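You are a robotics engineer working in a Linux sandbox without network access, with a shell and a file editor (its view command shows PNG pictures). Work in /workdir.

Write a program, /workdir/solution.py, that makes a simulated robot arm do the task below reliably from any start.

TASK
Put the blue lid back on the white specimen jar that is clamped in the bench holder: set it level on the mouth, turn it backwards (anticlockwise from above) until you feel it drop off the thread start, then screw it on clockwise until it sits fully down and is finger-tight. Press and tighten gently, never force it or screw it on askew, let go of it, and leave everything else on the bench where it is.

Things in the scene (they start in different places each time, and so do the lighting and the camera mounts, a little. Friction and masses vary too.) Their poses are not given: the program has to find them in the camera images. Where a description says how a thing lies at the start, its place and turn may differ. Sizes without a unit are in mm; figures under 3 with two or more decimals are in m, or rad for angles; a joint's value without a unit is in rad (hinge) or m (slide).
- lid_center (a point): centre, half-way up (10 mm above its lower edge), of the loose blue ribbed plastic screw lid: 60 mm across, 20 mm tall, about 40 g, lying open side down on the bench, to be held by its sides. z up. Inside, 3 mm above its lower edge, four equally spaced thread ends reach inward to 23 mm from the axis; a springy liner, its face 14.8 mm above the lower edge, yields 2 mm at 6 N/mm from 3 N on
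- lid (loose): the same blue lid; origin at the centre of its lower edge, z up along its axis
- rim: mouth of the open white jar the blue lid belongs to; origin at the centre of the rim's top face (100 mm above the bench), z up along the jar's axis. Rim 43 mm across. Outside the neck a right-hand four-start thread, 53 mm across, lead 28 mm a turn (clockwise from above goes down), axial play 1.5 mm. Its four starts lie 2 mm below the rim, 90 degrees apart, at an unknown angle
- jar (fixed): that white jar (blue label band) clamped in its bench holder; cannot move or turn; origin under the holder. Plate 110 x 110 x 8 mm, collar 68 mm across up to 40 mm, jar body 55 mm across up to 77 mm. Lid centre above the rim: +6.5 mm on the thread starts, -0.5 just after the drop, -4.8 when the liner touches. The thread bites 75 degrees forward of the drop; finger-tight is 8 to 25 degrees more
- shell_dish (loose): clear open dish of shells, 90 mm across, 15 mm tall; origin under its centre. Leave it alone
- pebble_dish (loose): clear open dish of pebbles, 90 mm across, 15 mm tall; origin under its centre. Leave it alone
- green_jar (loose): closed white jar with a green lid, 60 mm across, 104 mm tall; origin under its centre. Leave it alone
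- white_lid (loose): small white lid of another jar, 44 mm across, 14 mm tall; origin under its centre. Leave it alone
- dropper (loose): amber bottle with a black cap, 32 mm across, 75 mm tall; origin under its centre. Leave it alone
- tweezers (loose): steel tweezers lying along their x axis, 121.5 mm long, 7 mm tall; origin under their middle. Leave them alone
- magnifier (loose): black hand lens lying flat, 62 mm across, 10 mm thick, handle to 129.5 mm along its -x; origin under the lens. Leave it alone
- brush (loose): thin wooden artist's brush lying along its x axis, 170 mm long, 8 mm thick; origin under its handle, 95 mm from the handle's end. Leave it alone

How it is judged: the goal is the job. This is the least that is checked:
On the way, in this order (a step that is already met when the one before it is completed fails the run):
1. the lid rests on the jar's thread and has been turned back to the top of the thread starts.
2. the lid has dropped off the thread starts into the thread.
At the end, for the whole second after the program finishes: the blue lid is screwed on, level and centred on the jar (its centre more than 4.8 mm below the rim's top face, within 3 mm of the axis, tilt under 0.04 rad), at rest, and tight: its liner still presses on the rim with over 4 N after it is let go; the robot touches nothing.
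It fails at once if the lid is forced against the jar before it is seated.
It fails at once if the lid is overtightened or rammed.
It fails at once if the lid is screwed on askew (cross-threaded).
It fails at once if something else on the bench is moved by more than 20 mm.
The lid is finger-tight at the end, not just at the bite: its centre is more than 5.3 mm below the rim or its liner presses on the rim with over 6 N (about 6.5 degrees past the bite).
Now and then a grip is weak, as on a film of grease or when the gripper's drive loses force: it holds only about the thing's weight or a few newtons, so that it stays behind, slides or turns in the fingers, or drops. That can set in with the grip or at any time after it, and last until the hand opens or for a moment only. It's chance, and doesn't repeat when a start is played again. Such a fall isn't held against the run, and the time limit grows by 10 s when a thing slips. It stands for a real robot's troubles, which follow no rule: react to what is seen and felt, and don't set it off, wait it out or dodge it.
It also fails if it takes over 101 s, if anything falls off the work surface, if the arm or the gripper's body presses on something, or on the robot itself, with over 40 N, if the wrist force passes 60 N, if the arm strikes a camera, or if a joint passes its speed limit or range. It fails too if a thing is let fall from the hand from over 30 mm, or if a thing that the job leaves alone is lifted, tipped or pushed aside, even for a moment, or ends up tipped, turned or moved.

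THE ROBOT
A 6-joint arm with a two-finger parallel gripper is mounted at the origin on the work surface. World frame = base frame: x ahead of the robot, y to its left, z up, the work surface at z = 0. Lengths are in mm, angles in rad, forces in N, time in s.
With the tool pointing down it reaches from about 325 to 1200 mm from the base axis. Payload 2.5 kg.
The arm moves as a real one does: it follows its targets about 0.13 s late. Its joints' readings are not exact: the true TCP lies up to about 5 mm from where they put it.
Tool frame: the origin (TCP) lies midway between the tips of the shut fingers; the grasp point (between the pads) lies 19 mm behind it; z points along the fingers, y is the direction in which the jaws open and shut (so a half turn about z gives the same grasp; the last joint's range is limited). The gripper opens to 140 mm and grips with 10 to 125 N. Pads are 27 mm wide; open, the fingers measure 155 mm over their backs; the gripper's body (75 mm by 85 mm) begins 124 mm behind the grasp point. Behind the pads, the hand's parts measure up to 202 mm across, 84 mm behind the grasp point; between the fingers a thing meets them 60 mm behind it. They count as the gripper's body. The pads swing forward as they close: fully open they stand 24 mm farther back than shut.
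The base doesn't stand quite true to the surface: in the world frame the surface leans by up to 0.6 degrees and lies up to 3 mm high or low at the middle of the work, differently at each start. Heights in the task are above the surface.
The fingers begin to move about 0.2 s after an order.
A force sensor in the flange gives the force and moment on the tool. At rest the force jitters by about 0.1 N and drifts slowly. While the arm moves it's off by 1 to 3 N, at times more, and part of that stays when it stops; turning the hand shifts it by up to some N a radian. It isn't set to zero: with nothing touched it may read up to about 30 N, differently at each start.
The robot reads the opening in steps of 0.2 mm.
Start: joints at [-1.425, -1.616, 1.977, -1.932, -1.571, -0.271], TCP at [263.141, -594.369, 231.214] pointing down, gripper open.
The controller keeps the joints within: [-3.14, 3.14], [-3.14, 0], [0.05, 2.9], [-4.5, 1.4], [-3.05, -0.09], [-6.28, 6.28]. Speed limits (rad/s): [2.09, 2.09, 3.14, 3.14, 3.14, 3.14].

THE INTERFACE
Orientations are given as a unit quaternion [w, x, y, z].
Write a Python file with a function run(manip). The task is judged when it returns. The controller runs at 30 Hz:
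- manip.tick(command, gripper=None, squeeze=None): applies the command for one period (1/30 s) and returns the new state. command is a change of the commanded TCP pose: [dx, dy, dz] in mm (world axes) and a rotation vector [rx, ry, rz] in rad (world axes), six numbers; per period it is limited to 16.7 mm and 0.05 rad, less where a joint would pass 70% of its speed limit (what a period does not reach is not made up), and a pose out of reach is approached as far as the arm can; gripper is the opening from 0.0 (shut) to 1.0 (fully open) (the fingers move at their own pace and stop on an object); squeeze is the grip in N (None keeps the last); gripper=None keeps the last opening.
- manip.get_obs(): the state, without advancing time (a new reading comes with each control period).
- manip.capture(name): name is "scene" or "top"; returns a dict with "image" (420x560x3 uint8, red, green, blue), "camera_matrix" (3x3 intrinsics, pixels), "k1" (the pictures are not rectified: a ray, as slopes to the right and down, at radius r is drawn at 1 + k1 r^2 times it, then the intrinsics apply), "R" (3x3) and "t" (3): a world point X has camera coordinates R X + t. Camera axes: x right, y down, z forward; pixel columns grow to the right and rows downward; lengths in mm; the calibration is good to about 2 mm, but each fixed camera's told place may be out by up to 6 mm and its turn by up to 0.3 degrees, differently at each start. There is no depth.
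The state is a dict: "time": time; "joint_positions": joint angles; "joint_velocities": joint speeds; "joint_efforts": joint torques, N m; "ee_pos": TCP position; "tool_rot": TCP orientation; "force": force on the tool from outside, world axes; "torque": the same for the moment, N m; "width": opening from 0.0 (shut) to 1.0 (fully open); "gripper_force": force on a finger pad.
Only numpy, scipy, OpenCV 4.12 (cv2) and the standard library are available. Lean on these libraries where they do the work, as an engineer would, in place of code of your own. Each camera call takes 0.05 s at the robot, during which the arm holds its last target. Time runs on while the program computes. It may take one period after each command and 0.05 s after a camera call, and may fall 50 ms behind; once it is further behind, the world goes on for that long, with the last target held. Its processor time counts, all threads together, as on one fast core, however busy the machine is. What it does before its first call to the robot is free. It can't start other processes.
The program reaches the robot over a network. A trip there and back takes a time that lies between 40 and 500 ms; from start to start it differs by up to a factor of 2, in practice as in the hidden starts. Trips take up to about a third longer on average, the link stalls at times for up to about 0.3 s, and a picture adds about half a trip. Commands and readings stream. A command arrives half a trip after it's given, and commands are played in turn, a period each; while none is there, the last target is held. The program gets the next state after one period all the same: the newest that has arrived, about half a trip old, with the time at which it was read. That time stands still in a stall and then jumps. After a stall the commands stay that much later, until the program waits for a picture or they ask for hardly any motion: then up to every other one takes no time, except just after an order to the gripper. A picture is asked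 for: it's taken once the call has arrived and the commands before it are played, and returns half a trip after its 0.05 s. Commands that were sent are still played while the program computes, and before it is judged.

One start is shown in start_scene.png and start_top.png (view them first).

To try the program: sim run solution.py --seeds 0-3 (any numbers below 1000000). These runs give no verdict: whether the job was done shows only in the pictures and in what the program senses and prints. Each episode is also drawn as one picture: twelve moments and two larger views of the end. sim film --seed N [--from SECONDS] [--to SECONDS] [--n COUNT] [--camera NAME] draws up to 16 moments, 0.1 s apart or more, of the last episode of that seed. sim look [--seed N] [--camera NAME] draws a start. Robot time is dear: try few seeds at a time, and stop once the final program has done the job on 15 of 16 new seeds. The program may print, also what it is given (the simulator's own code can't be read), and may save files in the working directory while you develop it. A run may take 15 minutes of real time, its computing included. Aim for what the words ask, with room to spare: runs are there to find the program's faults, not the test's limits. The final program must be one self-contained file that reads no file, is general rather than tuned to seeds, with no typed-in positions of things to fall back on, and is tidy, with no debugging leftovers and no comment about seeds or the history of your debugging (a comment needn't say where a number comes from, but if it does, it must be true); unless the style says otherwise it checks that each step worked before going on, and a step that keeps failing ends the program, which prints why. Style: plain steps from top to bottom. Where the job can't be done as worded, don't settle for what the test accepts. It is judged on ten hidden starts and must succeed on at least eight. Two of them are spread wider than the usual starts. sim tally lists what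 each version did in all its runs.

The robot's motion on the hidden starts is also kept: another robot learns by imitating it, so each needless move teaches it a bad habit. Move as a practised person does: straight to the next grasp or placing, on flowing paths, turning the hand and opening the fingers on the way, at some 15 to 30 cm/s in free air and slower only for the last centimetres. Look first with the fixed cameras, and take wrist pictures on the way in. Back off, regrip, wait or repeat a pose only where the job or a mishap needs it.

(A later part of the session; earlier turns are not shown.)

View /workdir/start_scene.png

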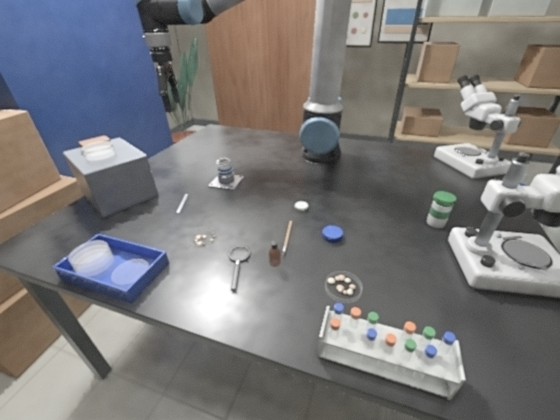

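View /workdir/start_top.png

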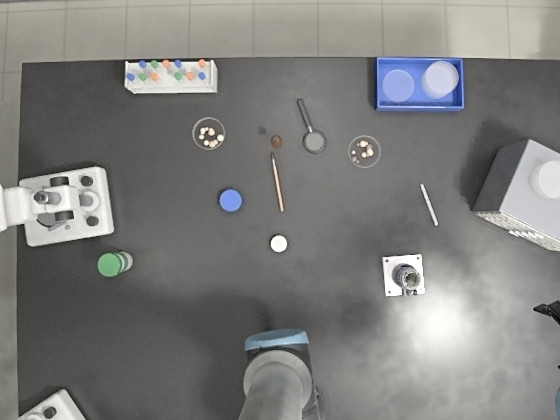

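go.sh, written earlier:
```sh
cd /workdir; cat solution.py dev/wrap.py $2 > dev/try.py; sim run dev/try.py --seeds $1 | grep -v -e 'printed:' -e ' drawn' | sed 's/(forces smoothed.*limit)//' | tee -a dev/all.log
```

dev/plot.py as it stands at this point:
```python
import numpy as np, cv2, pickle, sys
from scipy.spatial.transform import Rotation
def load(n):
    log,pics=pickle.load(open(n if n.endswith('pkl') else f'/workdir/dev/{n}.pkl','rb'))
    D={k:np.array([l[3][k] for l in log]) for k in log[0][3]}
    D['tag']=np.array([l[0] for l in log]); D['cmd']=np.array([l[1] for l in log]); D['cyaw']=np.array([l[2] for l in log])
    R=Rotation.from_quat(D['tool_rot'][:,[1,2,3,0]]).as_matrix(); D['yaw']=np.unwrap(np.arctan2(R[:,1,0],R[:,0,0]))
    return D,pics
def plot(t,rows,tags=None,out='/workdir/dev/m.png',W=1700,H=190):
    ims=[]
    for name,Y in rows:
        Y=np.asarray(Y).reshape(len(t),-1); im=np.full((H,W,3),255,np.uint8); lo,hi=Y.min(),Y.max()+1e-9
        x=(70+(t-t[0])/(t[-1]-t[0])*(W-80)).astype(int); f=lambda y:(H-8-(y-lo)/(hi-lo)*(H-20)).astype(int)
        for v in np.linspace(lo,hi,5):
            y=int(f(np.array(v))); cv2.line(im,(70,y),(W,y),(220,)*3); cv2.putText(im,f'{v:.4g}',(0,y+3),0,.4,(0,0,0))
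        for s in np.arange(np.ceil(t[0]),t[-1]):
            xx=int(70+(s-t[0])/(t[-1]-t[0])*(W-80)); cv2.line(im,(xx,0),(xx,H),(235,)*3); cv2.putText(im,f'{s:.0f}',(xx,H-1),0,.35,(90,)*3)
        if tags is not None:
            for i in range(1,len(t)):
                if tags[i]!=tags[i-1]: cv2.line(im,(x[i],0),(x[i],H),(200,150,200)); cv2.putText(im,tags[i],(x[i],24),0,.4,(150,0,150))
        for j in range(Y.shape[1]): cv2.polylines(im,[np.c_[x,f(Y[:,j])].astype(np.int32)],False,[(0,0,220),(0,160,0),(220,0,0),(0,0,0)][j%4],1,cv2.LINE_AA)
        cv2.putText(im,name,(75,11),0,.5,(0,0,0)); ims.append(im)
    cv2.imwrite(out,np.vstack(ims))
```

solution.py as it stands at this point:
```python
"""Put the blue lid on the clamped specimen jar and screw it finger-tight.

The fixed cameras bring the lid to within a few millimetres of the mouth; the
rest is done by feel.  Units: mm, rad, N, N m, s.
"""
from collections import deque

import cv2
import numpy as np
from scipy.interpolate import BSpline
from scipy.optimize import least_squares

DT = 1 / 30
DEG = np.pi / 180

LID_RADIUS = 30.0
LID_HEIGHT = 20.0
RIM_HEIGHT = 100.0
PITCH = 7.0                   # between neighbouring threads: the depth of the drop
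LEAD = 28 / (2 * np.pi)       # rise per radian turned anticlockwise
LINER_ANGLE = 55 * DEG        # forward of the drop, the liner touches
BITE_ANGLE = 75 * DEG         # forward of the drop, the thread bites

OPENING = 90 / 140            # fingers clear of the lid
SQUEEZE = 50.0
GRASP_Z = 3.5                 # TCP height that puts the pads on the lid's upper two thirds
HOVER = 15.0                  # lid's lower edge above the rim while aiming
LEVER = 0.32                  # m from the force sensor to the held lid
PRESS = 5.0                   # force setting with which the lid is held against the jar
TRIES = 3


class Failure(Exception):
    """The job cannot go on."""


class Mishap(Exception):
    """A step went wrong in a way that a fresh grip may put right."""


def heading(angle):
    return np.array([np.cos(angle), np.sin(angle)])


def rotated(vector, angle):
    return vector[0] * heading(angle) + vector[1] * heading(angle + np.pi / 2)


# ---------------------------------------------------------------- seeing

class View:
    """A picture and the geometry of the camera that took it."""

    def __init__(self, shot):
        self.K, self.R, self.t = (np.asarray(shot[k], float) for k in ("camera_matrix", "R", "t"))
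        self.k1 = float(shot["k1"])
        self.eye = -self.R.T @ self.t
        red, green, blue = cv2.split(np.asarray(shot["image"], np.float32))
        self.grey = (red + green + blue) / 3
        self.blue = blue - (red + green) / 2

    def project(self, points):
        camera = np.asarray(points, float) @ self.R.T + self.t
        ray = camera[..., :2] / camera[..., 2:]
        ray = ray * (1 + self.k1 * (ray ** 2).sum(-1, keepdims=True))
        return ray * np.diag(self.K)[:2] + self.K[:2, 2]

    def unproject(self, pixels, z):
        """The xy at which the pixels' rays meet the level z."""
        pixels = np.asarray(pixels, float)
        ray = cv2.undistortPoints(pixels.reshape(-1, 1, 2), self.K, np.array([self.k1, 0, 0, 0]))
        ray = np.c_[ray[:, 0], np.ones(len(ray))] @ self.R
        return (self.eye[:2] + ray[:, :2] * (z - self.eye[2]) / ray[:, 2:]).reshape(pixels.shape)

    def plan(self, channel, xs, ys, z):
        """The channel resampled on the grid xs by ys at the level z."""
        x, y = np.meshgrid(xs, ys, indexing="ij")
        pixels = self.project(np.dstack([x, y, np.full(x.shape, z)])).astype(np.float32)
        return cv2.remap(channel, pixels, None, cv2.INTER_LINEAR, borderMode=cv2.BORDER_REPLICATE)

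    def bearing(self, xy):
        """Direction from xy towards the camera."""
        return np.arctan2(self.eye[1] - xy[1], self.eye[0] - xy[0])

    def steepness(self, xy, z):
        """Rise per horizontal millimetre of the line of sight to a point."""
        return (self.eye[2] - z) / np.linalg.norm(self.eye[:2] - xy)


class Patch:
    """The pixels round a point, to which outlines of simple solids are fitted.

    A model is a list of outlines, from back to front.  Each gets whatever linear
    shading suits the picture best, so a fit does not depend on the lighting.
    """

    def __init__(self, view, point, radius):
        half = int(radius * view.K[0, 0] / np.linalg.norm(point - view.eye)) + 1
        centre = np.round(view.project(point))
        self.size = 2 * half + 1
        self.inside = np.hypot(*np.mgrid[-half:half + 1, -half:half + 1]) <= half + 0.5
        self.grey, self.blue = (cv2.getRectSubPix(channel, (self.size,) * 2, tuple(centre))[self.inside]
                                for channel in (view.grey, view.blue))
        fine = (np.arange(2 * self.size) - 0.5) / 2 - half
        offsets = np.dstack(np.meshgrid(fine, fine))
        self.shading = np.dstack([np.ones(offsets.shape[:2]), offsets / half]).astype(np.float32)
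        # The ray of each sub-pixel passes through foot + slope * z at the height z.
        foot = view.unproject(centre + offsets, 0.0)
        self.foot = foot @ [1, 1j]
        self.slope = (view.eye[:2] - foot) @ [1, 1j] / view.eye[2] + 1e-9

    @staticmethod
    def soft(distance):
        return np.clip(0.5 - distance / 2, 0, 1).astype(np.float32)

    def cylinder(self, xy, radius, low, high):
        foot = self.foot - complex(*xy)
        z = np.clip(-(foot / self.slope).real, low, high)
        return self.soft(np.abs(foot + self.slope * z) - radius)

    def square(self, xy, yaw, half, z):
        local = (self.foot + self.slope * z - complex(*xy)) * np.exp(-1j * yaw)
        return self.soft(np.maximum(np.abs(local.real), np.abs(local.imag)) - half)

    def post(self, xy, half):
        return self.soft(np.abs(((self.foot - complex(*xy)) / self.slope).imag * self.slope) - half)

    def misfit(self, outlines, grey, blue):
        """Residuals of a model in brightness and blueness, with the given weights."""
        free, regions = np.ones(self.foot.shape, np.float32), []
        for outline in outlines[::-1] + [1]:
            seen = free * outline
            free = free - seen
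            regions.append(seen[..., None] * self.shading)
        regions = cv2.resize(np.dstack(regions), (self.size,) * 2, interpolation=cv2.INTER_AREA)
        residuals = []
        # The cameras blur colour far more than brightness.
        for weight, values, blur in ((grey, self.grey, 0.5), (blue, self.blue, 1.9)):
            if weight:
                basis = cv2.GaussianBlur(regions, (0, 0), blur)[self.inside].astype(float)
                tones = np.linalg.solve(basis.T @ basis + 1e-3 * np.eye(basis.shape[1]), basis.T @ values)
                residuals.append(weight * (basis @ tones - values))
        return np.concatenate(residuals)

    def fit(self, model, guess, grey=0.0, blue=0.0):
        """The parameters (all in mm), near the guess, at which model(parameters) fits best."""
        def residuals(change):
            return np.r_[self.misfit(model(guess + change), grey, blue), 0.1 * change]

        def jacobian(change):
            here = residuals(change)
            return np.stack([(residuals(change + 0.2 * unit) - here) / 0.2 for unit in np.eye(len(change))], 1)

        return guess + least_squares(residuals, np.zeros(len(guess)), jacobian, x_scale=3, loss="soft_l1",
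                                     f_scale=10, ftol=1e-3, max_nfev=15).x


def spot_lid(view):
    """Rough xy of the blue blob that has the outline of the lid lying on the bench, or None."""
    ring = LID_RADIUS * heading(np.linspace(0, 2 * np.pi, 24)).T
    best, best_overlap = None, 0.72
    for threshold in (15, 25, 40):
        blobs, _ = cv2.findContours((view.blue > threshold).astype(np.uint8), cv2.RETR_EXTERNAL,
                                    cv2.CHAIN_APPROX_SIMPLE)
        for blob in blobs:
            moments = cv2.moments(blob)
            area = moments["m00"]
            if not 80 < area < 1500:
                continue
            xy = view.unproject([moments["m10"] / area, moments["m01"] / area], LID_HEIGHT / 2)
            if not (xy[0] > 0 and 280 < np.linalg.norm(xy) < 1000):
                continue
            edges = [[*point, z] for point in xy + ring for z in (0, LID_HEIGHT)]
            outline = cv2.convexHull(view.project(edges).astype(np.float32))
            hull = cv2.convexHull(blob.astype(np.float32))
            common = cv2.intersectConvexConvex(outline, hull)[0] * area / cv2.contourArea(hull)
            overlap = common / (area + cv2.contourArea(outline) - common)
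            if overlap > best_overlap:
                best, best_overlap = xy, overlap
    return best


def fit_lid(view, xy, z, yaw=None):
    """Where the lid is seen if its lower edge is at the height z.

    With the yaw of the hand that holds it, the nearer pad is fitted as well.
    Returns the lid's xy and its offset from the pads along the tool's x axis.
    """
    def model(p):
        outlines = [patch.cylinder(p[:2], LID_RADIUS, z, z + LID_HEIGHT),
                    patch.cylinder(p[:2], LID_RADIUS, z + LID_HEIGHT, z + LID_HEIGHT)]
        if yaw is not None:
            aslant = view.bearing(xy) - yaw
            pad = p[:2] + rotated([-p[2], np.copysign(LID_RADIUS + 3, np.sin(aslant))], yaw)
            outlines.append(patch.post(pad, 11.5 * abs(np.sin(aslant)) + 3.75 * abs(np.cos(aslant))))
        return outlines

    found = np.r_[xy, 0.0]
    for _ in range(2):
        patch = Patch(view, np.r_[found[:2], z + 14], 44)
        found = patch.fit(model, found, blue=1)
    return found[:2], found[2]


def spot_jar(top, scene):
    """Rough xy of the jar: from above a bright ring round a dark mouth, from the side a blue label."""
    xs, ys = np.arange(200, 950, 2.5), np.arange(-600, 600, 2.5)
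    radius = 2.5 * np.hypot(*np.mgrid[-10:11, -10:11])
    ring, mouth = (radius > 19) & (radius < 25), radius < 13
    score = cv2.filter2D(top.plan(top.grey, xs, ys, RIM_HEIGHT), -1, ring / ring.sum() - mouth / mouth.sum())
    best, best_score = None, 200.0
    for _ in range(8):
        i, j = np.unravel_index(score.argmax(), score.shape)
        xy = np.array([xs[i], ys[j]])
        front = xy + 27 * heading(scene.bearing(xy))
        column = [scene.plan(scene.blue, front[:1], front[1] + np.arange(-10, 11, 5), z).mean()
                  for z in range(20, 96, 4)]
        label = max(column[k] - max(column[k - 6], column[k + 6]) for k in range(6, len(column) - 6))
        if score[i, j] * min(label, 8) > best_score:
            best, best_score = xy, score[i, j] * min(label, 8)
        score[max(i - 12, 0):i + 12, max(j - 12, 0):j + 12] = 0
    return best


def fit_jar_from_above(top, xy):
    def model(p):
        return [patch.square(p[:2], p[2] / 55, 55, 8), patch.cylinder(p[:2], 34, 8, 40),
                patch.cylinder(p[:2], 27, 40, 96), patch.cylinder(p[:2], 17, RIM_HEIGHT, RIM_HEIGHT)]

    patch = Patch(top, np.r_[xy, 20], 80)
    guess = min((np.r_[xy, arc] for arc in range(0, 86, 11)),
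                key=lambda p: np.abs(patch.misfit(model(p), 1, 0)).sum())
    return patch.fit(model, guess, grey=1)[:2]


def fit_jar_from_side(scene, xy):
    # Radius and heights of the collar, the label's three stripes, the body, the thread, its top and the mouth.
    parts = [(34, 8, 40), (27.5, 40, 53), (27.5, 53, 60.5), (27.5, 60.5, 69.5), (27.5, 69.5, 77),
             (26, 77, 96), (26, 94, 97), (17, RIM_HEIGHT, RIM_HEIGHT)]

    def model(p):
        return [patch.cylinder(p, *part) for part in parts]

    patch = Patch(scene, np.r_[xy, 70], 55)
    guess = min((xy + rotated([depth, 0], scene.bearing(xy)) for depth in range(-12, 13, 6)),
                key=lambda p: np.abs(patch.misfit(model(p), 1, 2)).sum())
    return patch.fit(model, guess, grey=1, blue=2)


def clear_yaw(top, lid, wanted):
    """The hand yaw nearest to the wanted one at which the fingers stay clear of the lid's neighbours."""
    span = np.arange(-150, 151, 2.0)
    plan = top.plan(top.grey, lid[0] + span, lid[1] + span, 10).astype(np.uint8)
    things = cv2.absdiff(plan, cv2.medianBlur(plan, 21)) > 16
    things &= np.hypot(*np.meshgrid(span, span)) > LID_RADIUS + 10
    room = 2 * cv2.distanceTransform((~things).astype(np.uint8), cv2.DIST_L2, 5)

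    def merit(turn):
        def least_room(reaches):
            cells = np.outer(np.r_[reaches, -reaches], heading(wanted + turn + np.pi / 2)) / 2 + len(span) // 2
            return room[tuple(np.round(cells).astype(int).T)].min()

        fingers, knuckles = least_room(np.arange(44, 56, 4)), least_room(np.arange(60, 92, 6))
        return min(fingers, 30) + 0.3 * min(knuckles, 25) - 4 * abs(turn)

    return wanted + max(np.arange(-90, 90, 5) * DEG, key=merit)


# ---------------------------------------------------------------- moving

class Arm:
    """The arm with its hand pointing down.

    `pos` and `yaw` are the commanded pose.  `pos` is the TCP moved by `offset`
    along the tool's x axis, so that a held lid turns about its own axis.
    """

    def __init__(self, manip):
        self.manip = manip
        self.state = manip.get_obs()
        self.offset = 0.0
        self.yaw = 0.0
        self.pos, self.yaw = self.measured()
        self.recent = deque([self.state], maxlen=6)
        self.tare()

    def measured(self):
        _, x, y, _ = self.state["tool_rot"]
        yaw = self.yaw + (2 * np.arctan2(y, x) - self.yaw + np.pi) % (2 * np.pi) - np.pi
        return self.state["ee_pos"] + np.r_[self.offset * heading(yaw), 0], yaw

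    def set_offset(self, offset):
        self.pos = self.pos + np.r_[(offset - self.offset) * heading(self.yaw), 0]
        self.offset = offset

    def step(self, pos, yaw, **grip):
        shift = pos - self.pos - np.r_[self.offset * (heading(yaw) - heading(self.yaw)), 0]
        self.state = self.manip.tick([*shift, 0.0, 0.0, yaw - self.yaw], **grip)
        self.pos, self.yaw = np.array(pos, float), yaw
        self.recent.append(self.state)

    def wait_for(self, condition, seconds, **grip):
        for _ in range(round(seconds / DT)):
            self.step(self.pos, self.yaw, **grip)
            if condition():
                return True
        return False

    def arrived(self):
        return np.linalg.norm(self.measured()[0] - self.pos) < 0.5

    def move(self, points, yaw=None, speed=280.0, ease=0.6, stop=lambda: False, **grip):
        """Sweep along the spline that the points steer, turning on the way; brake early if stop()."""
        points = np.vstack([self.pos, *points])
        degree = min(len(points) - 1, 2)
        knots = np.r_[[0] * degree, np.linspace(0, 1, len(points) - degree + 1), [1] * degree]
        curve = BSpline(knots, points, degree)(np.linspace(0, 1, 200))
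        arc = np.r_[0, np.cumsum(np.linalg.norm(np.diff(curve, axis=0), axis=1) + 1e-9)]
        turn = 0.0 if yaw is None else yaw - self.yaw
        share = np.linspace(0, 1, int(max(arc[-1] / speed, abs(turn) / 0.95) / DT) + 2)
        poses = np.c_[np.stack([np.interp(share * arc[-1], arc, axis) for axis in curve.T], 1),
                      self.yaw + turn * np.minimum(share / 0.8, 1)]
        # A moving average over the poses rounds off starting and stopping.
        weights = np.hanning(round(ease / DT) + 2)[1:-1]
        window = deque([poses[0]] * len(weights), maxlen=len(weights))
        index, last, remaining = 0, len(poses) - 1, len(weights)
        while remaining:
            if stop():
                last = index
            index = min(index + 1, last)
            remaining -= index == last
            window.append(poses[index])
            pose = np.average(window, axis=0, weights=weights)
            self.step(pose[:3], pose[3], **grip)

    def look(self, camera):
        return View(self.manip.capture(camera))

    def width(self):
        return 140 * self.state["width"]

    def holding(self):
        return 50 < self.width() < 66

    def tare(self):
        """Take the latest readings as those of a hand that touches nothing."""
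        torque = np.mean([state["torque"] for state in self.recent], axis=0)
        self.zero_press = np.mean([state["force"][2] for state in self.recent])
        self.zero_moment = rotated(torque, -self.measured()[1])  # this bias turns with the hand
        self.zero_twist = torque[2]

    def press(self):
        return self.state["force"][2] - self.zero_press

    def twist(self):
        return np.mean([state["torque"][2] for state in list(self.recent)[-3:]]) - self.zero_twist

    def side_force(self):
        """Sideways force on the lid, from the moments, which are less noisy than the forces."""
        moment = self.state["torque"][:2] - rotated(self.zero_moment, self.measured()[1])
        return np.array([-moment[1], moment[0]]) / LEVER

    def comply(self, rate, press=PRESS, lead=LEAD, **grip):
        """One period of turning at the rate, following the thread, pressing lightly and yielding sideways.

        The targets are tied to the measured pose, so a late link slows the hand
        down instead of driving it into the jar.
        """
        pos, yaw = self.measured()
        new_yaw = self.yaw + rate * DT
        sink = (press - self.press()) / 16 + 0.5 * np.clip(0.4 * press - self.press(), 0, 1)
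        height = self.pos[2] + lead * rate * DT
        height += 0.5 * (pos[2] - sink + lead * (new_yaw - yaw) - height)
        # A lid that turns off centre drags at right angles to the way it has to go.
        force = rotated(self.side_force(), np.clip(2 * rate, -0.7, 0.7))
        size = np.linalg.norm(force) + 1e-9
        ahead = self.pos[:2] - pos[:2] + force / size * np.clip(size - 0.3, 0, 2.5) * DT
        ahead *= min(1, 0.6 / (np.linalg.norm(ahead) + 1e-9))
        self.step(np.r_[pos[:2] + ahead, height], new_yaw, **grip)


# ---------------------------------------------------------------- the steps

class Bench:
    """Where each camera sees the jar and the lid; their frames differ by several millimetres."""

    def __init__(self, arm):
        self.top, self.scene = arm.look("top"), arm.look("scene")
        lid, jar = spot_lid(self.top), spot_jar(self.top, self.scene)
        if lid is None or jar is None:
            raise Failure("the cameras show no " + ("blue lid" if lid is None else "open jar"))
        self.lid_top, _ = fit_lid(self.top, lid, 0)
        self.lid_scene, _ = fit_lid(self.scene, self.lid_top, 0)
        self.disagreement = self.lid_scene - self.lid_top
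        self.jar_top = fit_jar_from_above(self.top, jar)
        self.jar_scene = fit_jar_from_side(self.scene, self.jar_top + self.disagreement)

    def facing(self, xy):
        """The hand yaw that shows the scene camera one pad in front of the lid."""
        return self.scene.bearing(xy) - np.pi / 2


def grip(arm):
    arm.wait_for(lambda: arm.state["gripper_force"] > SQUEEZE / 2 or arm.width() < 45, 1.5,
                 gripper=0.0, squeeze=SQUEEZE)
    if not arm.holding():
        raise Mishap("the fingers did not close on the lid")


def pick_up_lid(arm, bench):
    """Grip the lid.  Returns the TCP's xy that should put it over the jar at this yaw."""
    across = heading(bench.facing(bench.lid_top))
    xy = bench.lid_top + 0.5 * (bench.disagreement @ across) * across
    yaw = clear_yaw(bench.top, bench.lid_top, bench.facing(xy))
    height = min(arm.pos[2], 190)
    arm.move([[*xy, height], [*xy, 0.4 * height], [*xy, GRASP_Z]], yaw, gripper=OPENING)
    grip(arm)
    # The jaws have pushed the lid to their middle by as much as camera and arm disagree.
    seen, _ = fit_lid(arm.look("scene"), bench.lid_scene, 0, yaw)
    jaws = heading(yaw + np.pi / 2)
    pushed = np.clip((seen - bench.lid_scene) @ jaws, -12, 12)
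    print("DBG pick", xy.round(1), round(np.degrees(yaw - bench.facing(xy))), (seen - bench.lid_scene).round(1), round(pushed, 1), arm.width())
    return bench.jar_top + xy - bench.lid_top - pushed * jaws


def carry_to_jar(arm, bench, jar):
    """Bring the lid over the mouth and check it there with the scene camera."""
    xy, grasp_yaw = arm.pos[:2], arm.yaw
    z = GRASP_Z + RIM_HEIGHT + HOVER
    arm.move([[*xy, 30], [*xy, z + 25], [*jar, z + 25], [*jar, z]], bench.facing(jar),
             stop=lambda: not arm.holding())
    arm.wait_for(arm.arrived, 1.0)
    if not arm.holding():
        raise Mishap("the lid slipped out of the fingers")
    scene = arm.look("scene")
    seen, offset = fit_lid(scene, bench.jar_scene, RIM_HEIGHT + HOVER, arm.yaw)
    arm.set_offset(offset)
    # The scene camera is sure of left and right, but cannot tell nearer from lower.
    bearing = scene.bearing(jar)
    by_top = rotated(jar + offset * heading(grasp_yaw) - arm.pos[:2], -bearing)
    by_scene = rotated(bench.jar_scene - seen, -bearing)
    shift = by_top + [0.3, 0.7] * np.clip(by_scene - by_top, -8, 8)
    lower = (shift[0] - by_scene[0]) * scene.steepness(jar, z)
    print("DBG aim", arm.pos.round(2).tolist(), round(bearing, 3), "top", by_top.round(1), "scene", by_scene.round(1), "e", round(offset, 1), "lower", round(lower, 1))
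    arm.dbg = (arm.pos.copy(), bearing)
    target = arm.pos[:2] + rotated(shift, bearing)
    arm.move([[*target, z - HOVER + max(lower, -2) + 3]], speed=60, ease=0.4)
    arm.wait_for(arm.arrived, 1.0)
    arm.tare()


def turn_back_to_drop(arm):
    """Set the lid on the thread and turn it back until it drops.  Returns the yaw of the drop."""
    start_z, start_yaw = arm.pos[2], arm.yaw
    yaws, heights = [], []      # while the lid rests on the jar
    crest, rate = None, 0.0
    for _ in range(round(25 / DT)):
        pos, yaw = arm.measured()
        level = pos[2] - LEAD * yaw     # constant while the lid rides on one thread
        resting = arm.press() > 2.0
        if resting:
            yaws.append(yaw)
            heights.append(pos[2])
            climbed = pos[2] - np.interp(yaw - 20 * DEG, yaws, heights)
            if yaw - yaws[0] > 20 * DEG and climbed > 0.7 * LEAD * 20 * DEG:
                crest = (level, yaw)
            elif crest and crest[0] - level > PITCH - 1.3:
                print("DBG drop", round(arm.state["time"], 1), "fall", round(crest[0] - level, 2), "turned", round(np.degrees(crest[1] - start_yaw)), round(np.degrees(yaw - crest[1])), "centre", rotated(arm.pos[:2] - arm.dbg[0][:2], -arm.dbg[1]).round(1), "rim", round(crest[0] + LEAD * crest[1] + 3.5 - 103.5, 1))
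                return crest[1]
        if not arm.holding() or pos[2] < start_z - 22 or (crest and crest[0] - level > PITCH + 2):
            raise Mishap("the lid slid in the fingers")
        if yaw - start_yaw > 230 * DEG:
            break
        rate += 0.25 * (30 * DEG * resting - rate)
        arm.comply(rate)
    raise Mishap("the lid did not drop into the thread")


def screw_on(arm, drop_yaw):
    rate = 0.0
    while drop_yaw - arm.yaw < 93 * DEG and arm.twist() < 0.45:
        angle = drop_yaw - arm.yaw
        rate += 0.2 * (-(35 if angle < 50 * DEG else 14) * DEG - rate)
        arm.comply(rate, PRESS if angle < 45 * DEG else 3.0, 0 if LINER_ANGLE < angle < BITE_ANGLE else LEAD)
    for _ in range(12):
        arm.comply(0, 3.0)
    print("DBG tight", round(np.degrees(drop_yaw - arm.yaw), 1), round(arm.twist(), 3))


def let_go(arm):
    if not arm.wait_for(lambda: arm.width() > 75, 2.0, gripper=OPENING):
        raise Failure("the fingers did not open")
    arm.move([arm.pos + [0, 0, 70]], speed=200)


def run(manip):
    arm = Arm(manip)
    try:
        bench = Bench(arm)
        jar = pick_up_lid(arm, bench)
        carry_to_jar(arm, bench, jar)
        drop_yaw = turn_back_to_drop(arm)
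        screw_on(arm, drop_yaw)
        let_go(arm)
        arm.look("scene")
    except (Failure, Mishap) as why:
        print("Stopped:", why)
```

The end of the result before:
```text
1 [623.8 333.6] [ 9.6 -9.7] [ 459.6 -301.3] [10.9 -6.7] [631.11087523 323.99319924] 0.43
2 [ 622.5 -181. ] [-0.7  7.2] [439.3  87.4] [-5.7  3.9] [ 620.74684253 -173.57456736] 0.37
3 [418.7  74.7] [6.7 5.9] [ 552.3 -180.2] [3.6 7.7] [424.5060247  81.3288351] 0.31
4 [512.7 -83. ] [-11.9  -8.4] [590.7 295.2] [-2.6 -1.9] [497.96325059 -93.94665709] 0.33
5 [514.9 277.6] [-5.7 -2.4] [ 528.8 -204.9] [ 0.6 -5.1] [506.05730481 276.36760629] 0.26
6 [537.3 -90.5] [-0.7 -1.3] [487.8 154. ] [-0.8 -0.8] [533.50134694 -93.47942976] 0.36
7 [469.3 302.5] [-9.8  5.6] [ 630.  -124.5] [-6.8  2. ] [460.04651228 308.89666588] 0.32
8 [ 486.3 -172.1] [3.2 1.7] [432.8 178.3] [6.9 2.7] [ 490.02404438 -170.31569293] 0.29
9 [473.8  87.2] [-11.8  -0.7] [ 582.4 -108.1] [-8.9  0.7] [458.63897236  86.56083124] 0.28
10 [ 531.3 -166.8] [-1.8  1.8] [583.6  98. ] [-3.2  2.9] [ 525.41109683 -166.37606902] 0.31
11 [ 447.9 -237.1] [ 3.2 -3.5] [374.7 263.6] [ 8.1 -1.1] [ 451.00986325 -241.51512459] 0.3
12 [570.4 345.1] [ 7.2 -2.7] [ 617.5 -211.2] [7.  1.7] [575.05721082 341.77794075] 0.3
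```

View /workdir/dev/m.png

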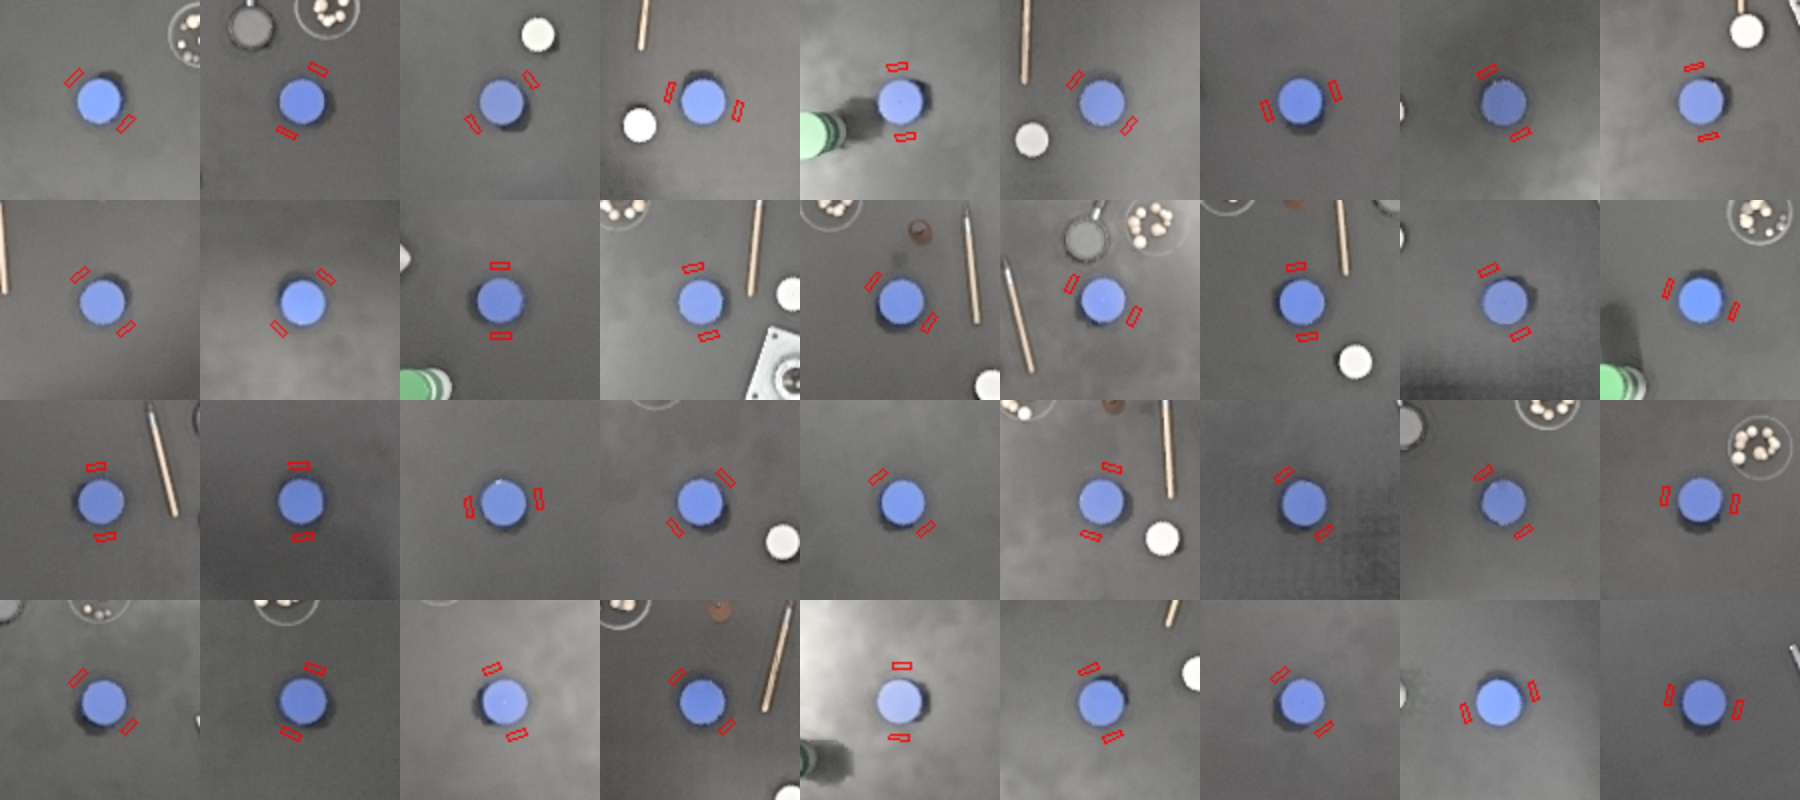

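```bash
cd /workdir; python3 - <<'E'
s=open('solution.py').read()
s=s.replace('''    things = cv2.absdiff(plan, cv2.medianBlur(plan, 21)) > 16
    things &= np.hypot(*np.meshgrid(span, span)) > LID_RADIUS + 10
''','''    contrast = plan.astype(int) - cv2.medianBlur(plan, 21)
    gap = np.hypot(*np.meshgrid(span, span)) - LID_RADIUS
    things = ((contrast > 16) & (gap > 10)) | ((contrast < -16) & (gap > 26))  # nearer darkness is the lid's shadow
''')
open('solution.py','w').write(s)
E
cat > dev/p3.py <<'E'
from plot import *
import sys
ims=[]
for n in sys.argv[1:]:
  D,p=load(n); i=np.argmax(D['tag']=='turn_back_to_drop'); F=D['force']-D['force'][i-5:i].mean(0)
  T=D['torque'].copy(); T0=T[i-5:i].mean(0); c=(T[:,0]+1j*T[:,1])-(T0[0]+1j*T0[1])*np.exp(1j*(D['yaw']-D['yaw'][i])); G=np.c_[-c.imag,c.real]/.32
  m=(np.arange(len(F))>i-10)&(np.arange(len(F))<len(F)-15)
  plot(D['time'][m],[(n+' Fz',F[m,2]),('G',G[m]),('Tz',T[m,2]-T0[2]),('z',D['ee_pos'][m,2]-3.5),('s',D['ee_pos'][m,2]-4.456*D['yaw'][m]),('xy',D['ee_pos'][m,:2]-D['ee_pos'][i,:2]),('yaw',np.degrees(D['yaw'][m]))],D['tag'][m],W=950,H=125)
  ims.append(cv2.imread('/workdir/dev/m.png'))
if len(ims)%2: ims.append(ims[0]*0)
cv2.imwrite('/workdir/dev/m.png',np.vstack([np.hstack(ims[i:i+2]) for i in range(0,len(ims),2)]))
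E
time bash dev/go.sh 1-4 | tee dev/last; cd dev; python3 p3.py $(grep 'DBG log' last | awk '{print $3}')
```

View /workdir/dev/m.png

```text
seed 1: ran (29.75 s, 0.22 s of it while the program computed)
  peaks : {'wrist_N': 12.51, 'joint_speed': 0.3}
    DBG pick [623.1 329.7] 0 [-7.6  1.3] -7.7 57.54599999999999
    DBG aim [467.99, -308.76, 118.5] 0.584 top [-1.9  0.8] scene [-13.3  -2.5] e 2.8 lower 3.9
    DBG drop 21.8 fall 6.92 turned 73 11 centre [-8.  -2.2] rim 2.0
    DBG tight 93.1 0.148
    DBG log r00698
seed 2: ran (33.48 s, 0.55 s of it while the program computed)
  peaks : {'wrist_N': 12.19, 'joint_speed': 0.32}
    DBG pick [ 620.8 -178.3] 30 [2.  6.9] 7.1 57.33899999999999
    DBG aim [434.34, 83.85, 118.5] 0.187 top [-0. -0.] scene [-8.3  2. ] e -0.1 lower 3.0
    DBG drop 25.2 fall 6.98 turned 122 16 centre [-0.5 -1.1] rim 2.1
    DBG tight 93.0 0.114
    DBG log r00203
seed 3: ran (29.04 s, 0.23 s of it while the program computed)
  peaks : {'wrist_N': 15.65, 'joint_speed': 0.35}
    DBG pick [418.2  77. ] 0 [ 2.5 -0.1] 2.4 58.16699999999999
    DBG aim [549.03, -177.48, 118.5] 0.516 top [ 0.4 -0.1] scene [-5.6 -2.1] e -1.1 lower 2.2
    DBG drop 21.0 fall 6.74 turned 82 12 centre [ 0.2 -3.8] rim 1.7
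    DBG tight 93.4 0.113
    DBG log r02402
seed 4: ran (32.77 s, 0.24 s of it while the program computed)
  peaks : {'wrist_N': 12.45, 'joint_speed': 0.27}
    DBG pick [513.2 -84.2] 0 [0.2 0.1] 0.2 58.16699999999999
    DBG aim [590.73, 288.35, 118.5] -0.054 top [2.5 0.6] scene [13.7  4.2] e 5.4 lower -5.6
    DBG drop 24.7 fall 6.99 turned 127 9 centre [5.  7.4] rim -0.6
    DBG tight 93.2 0.156
    DBG log r06076
4 run

real	1m7.028s
user	0m0.054s
sys	0m0.013s
```

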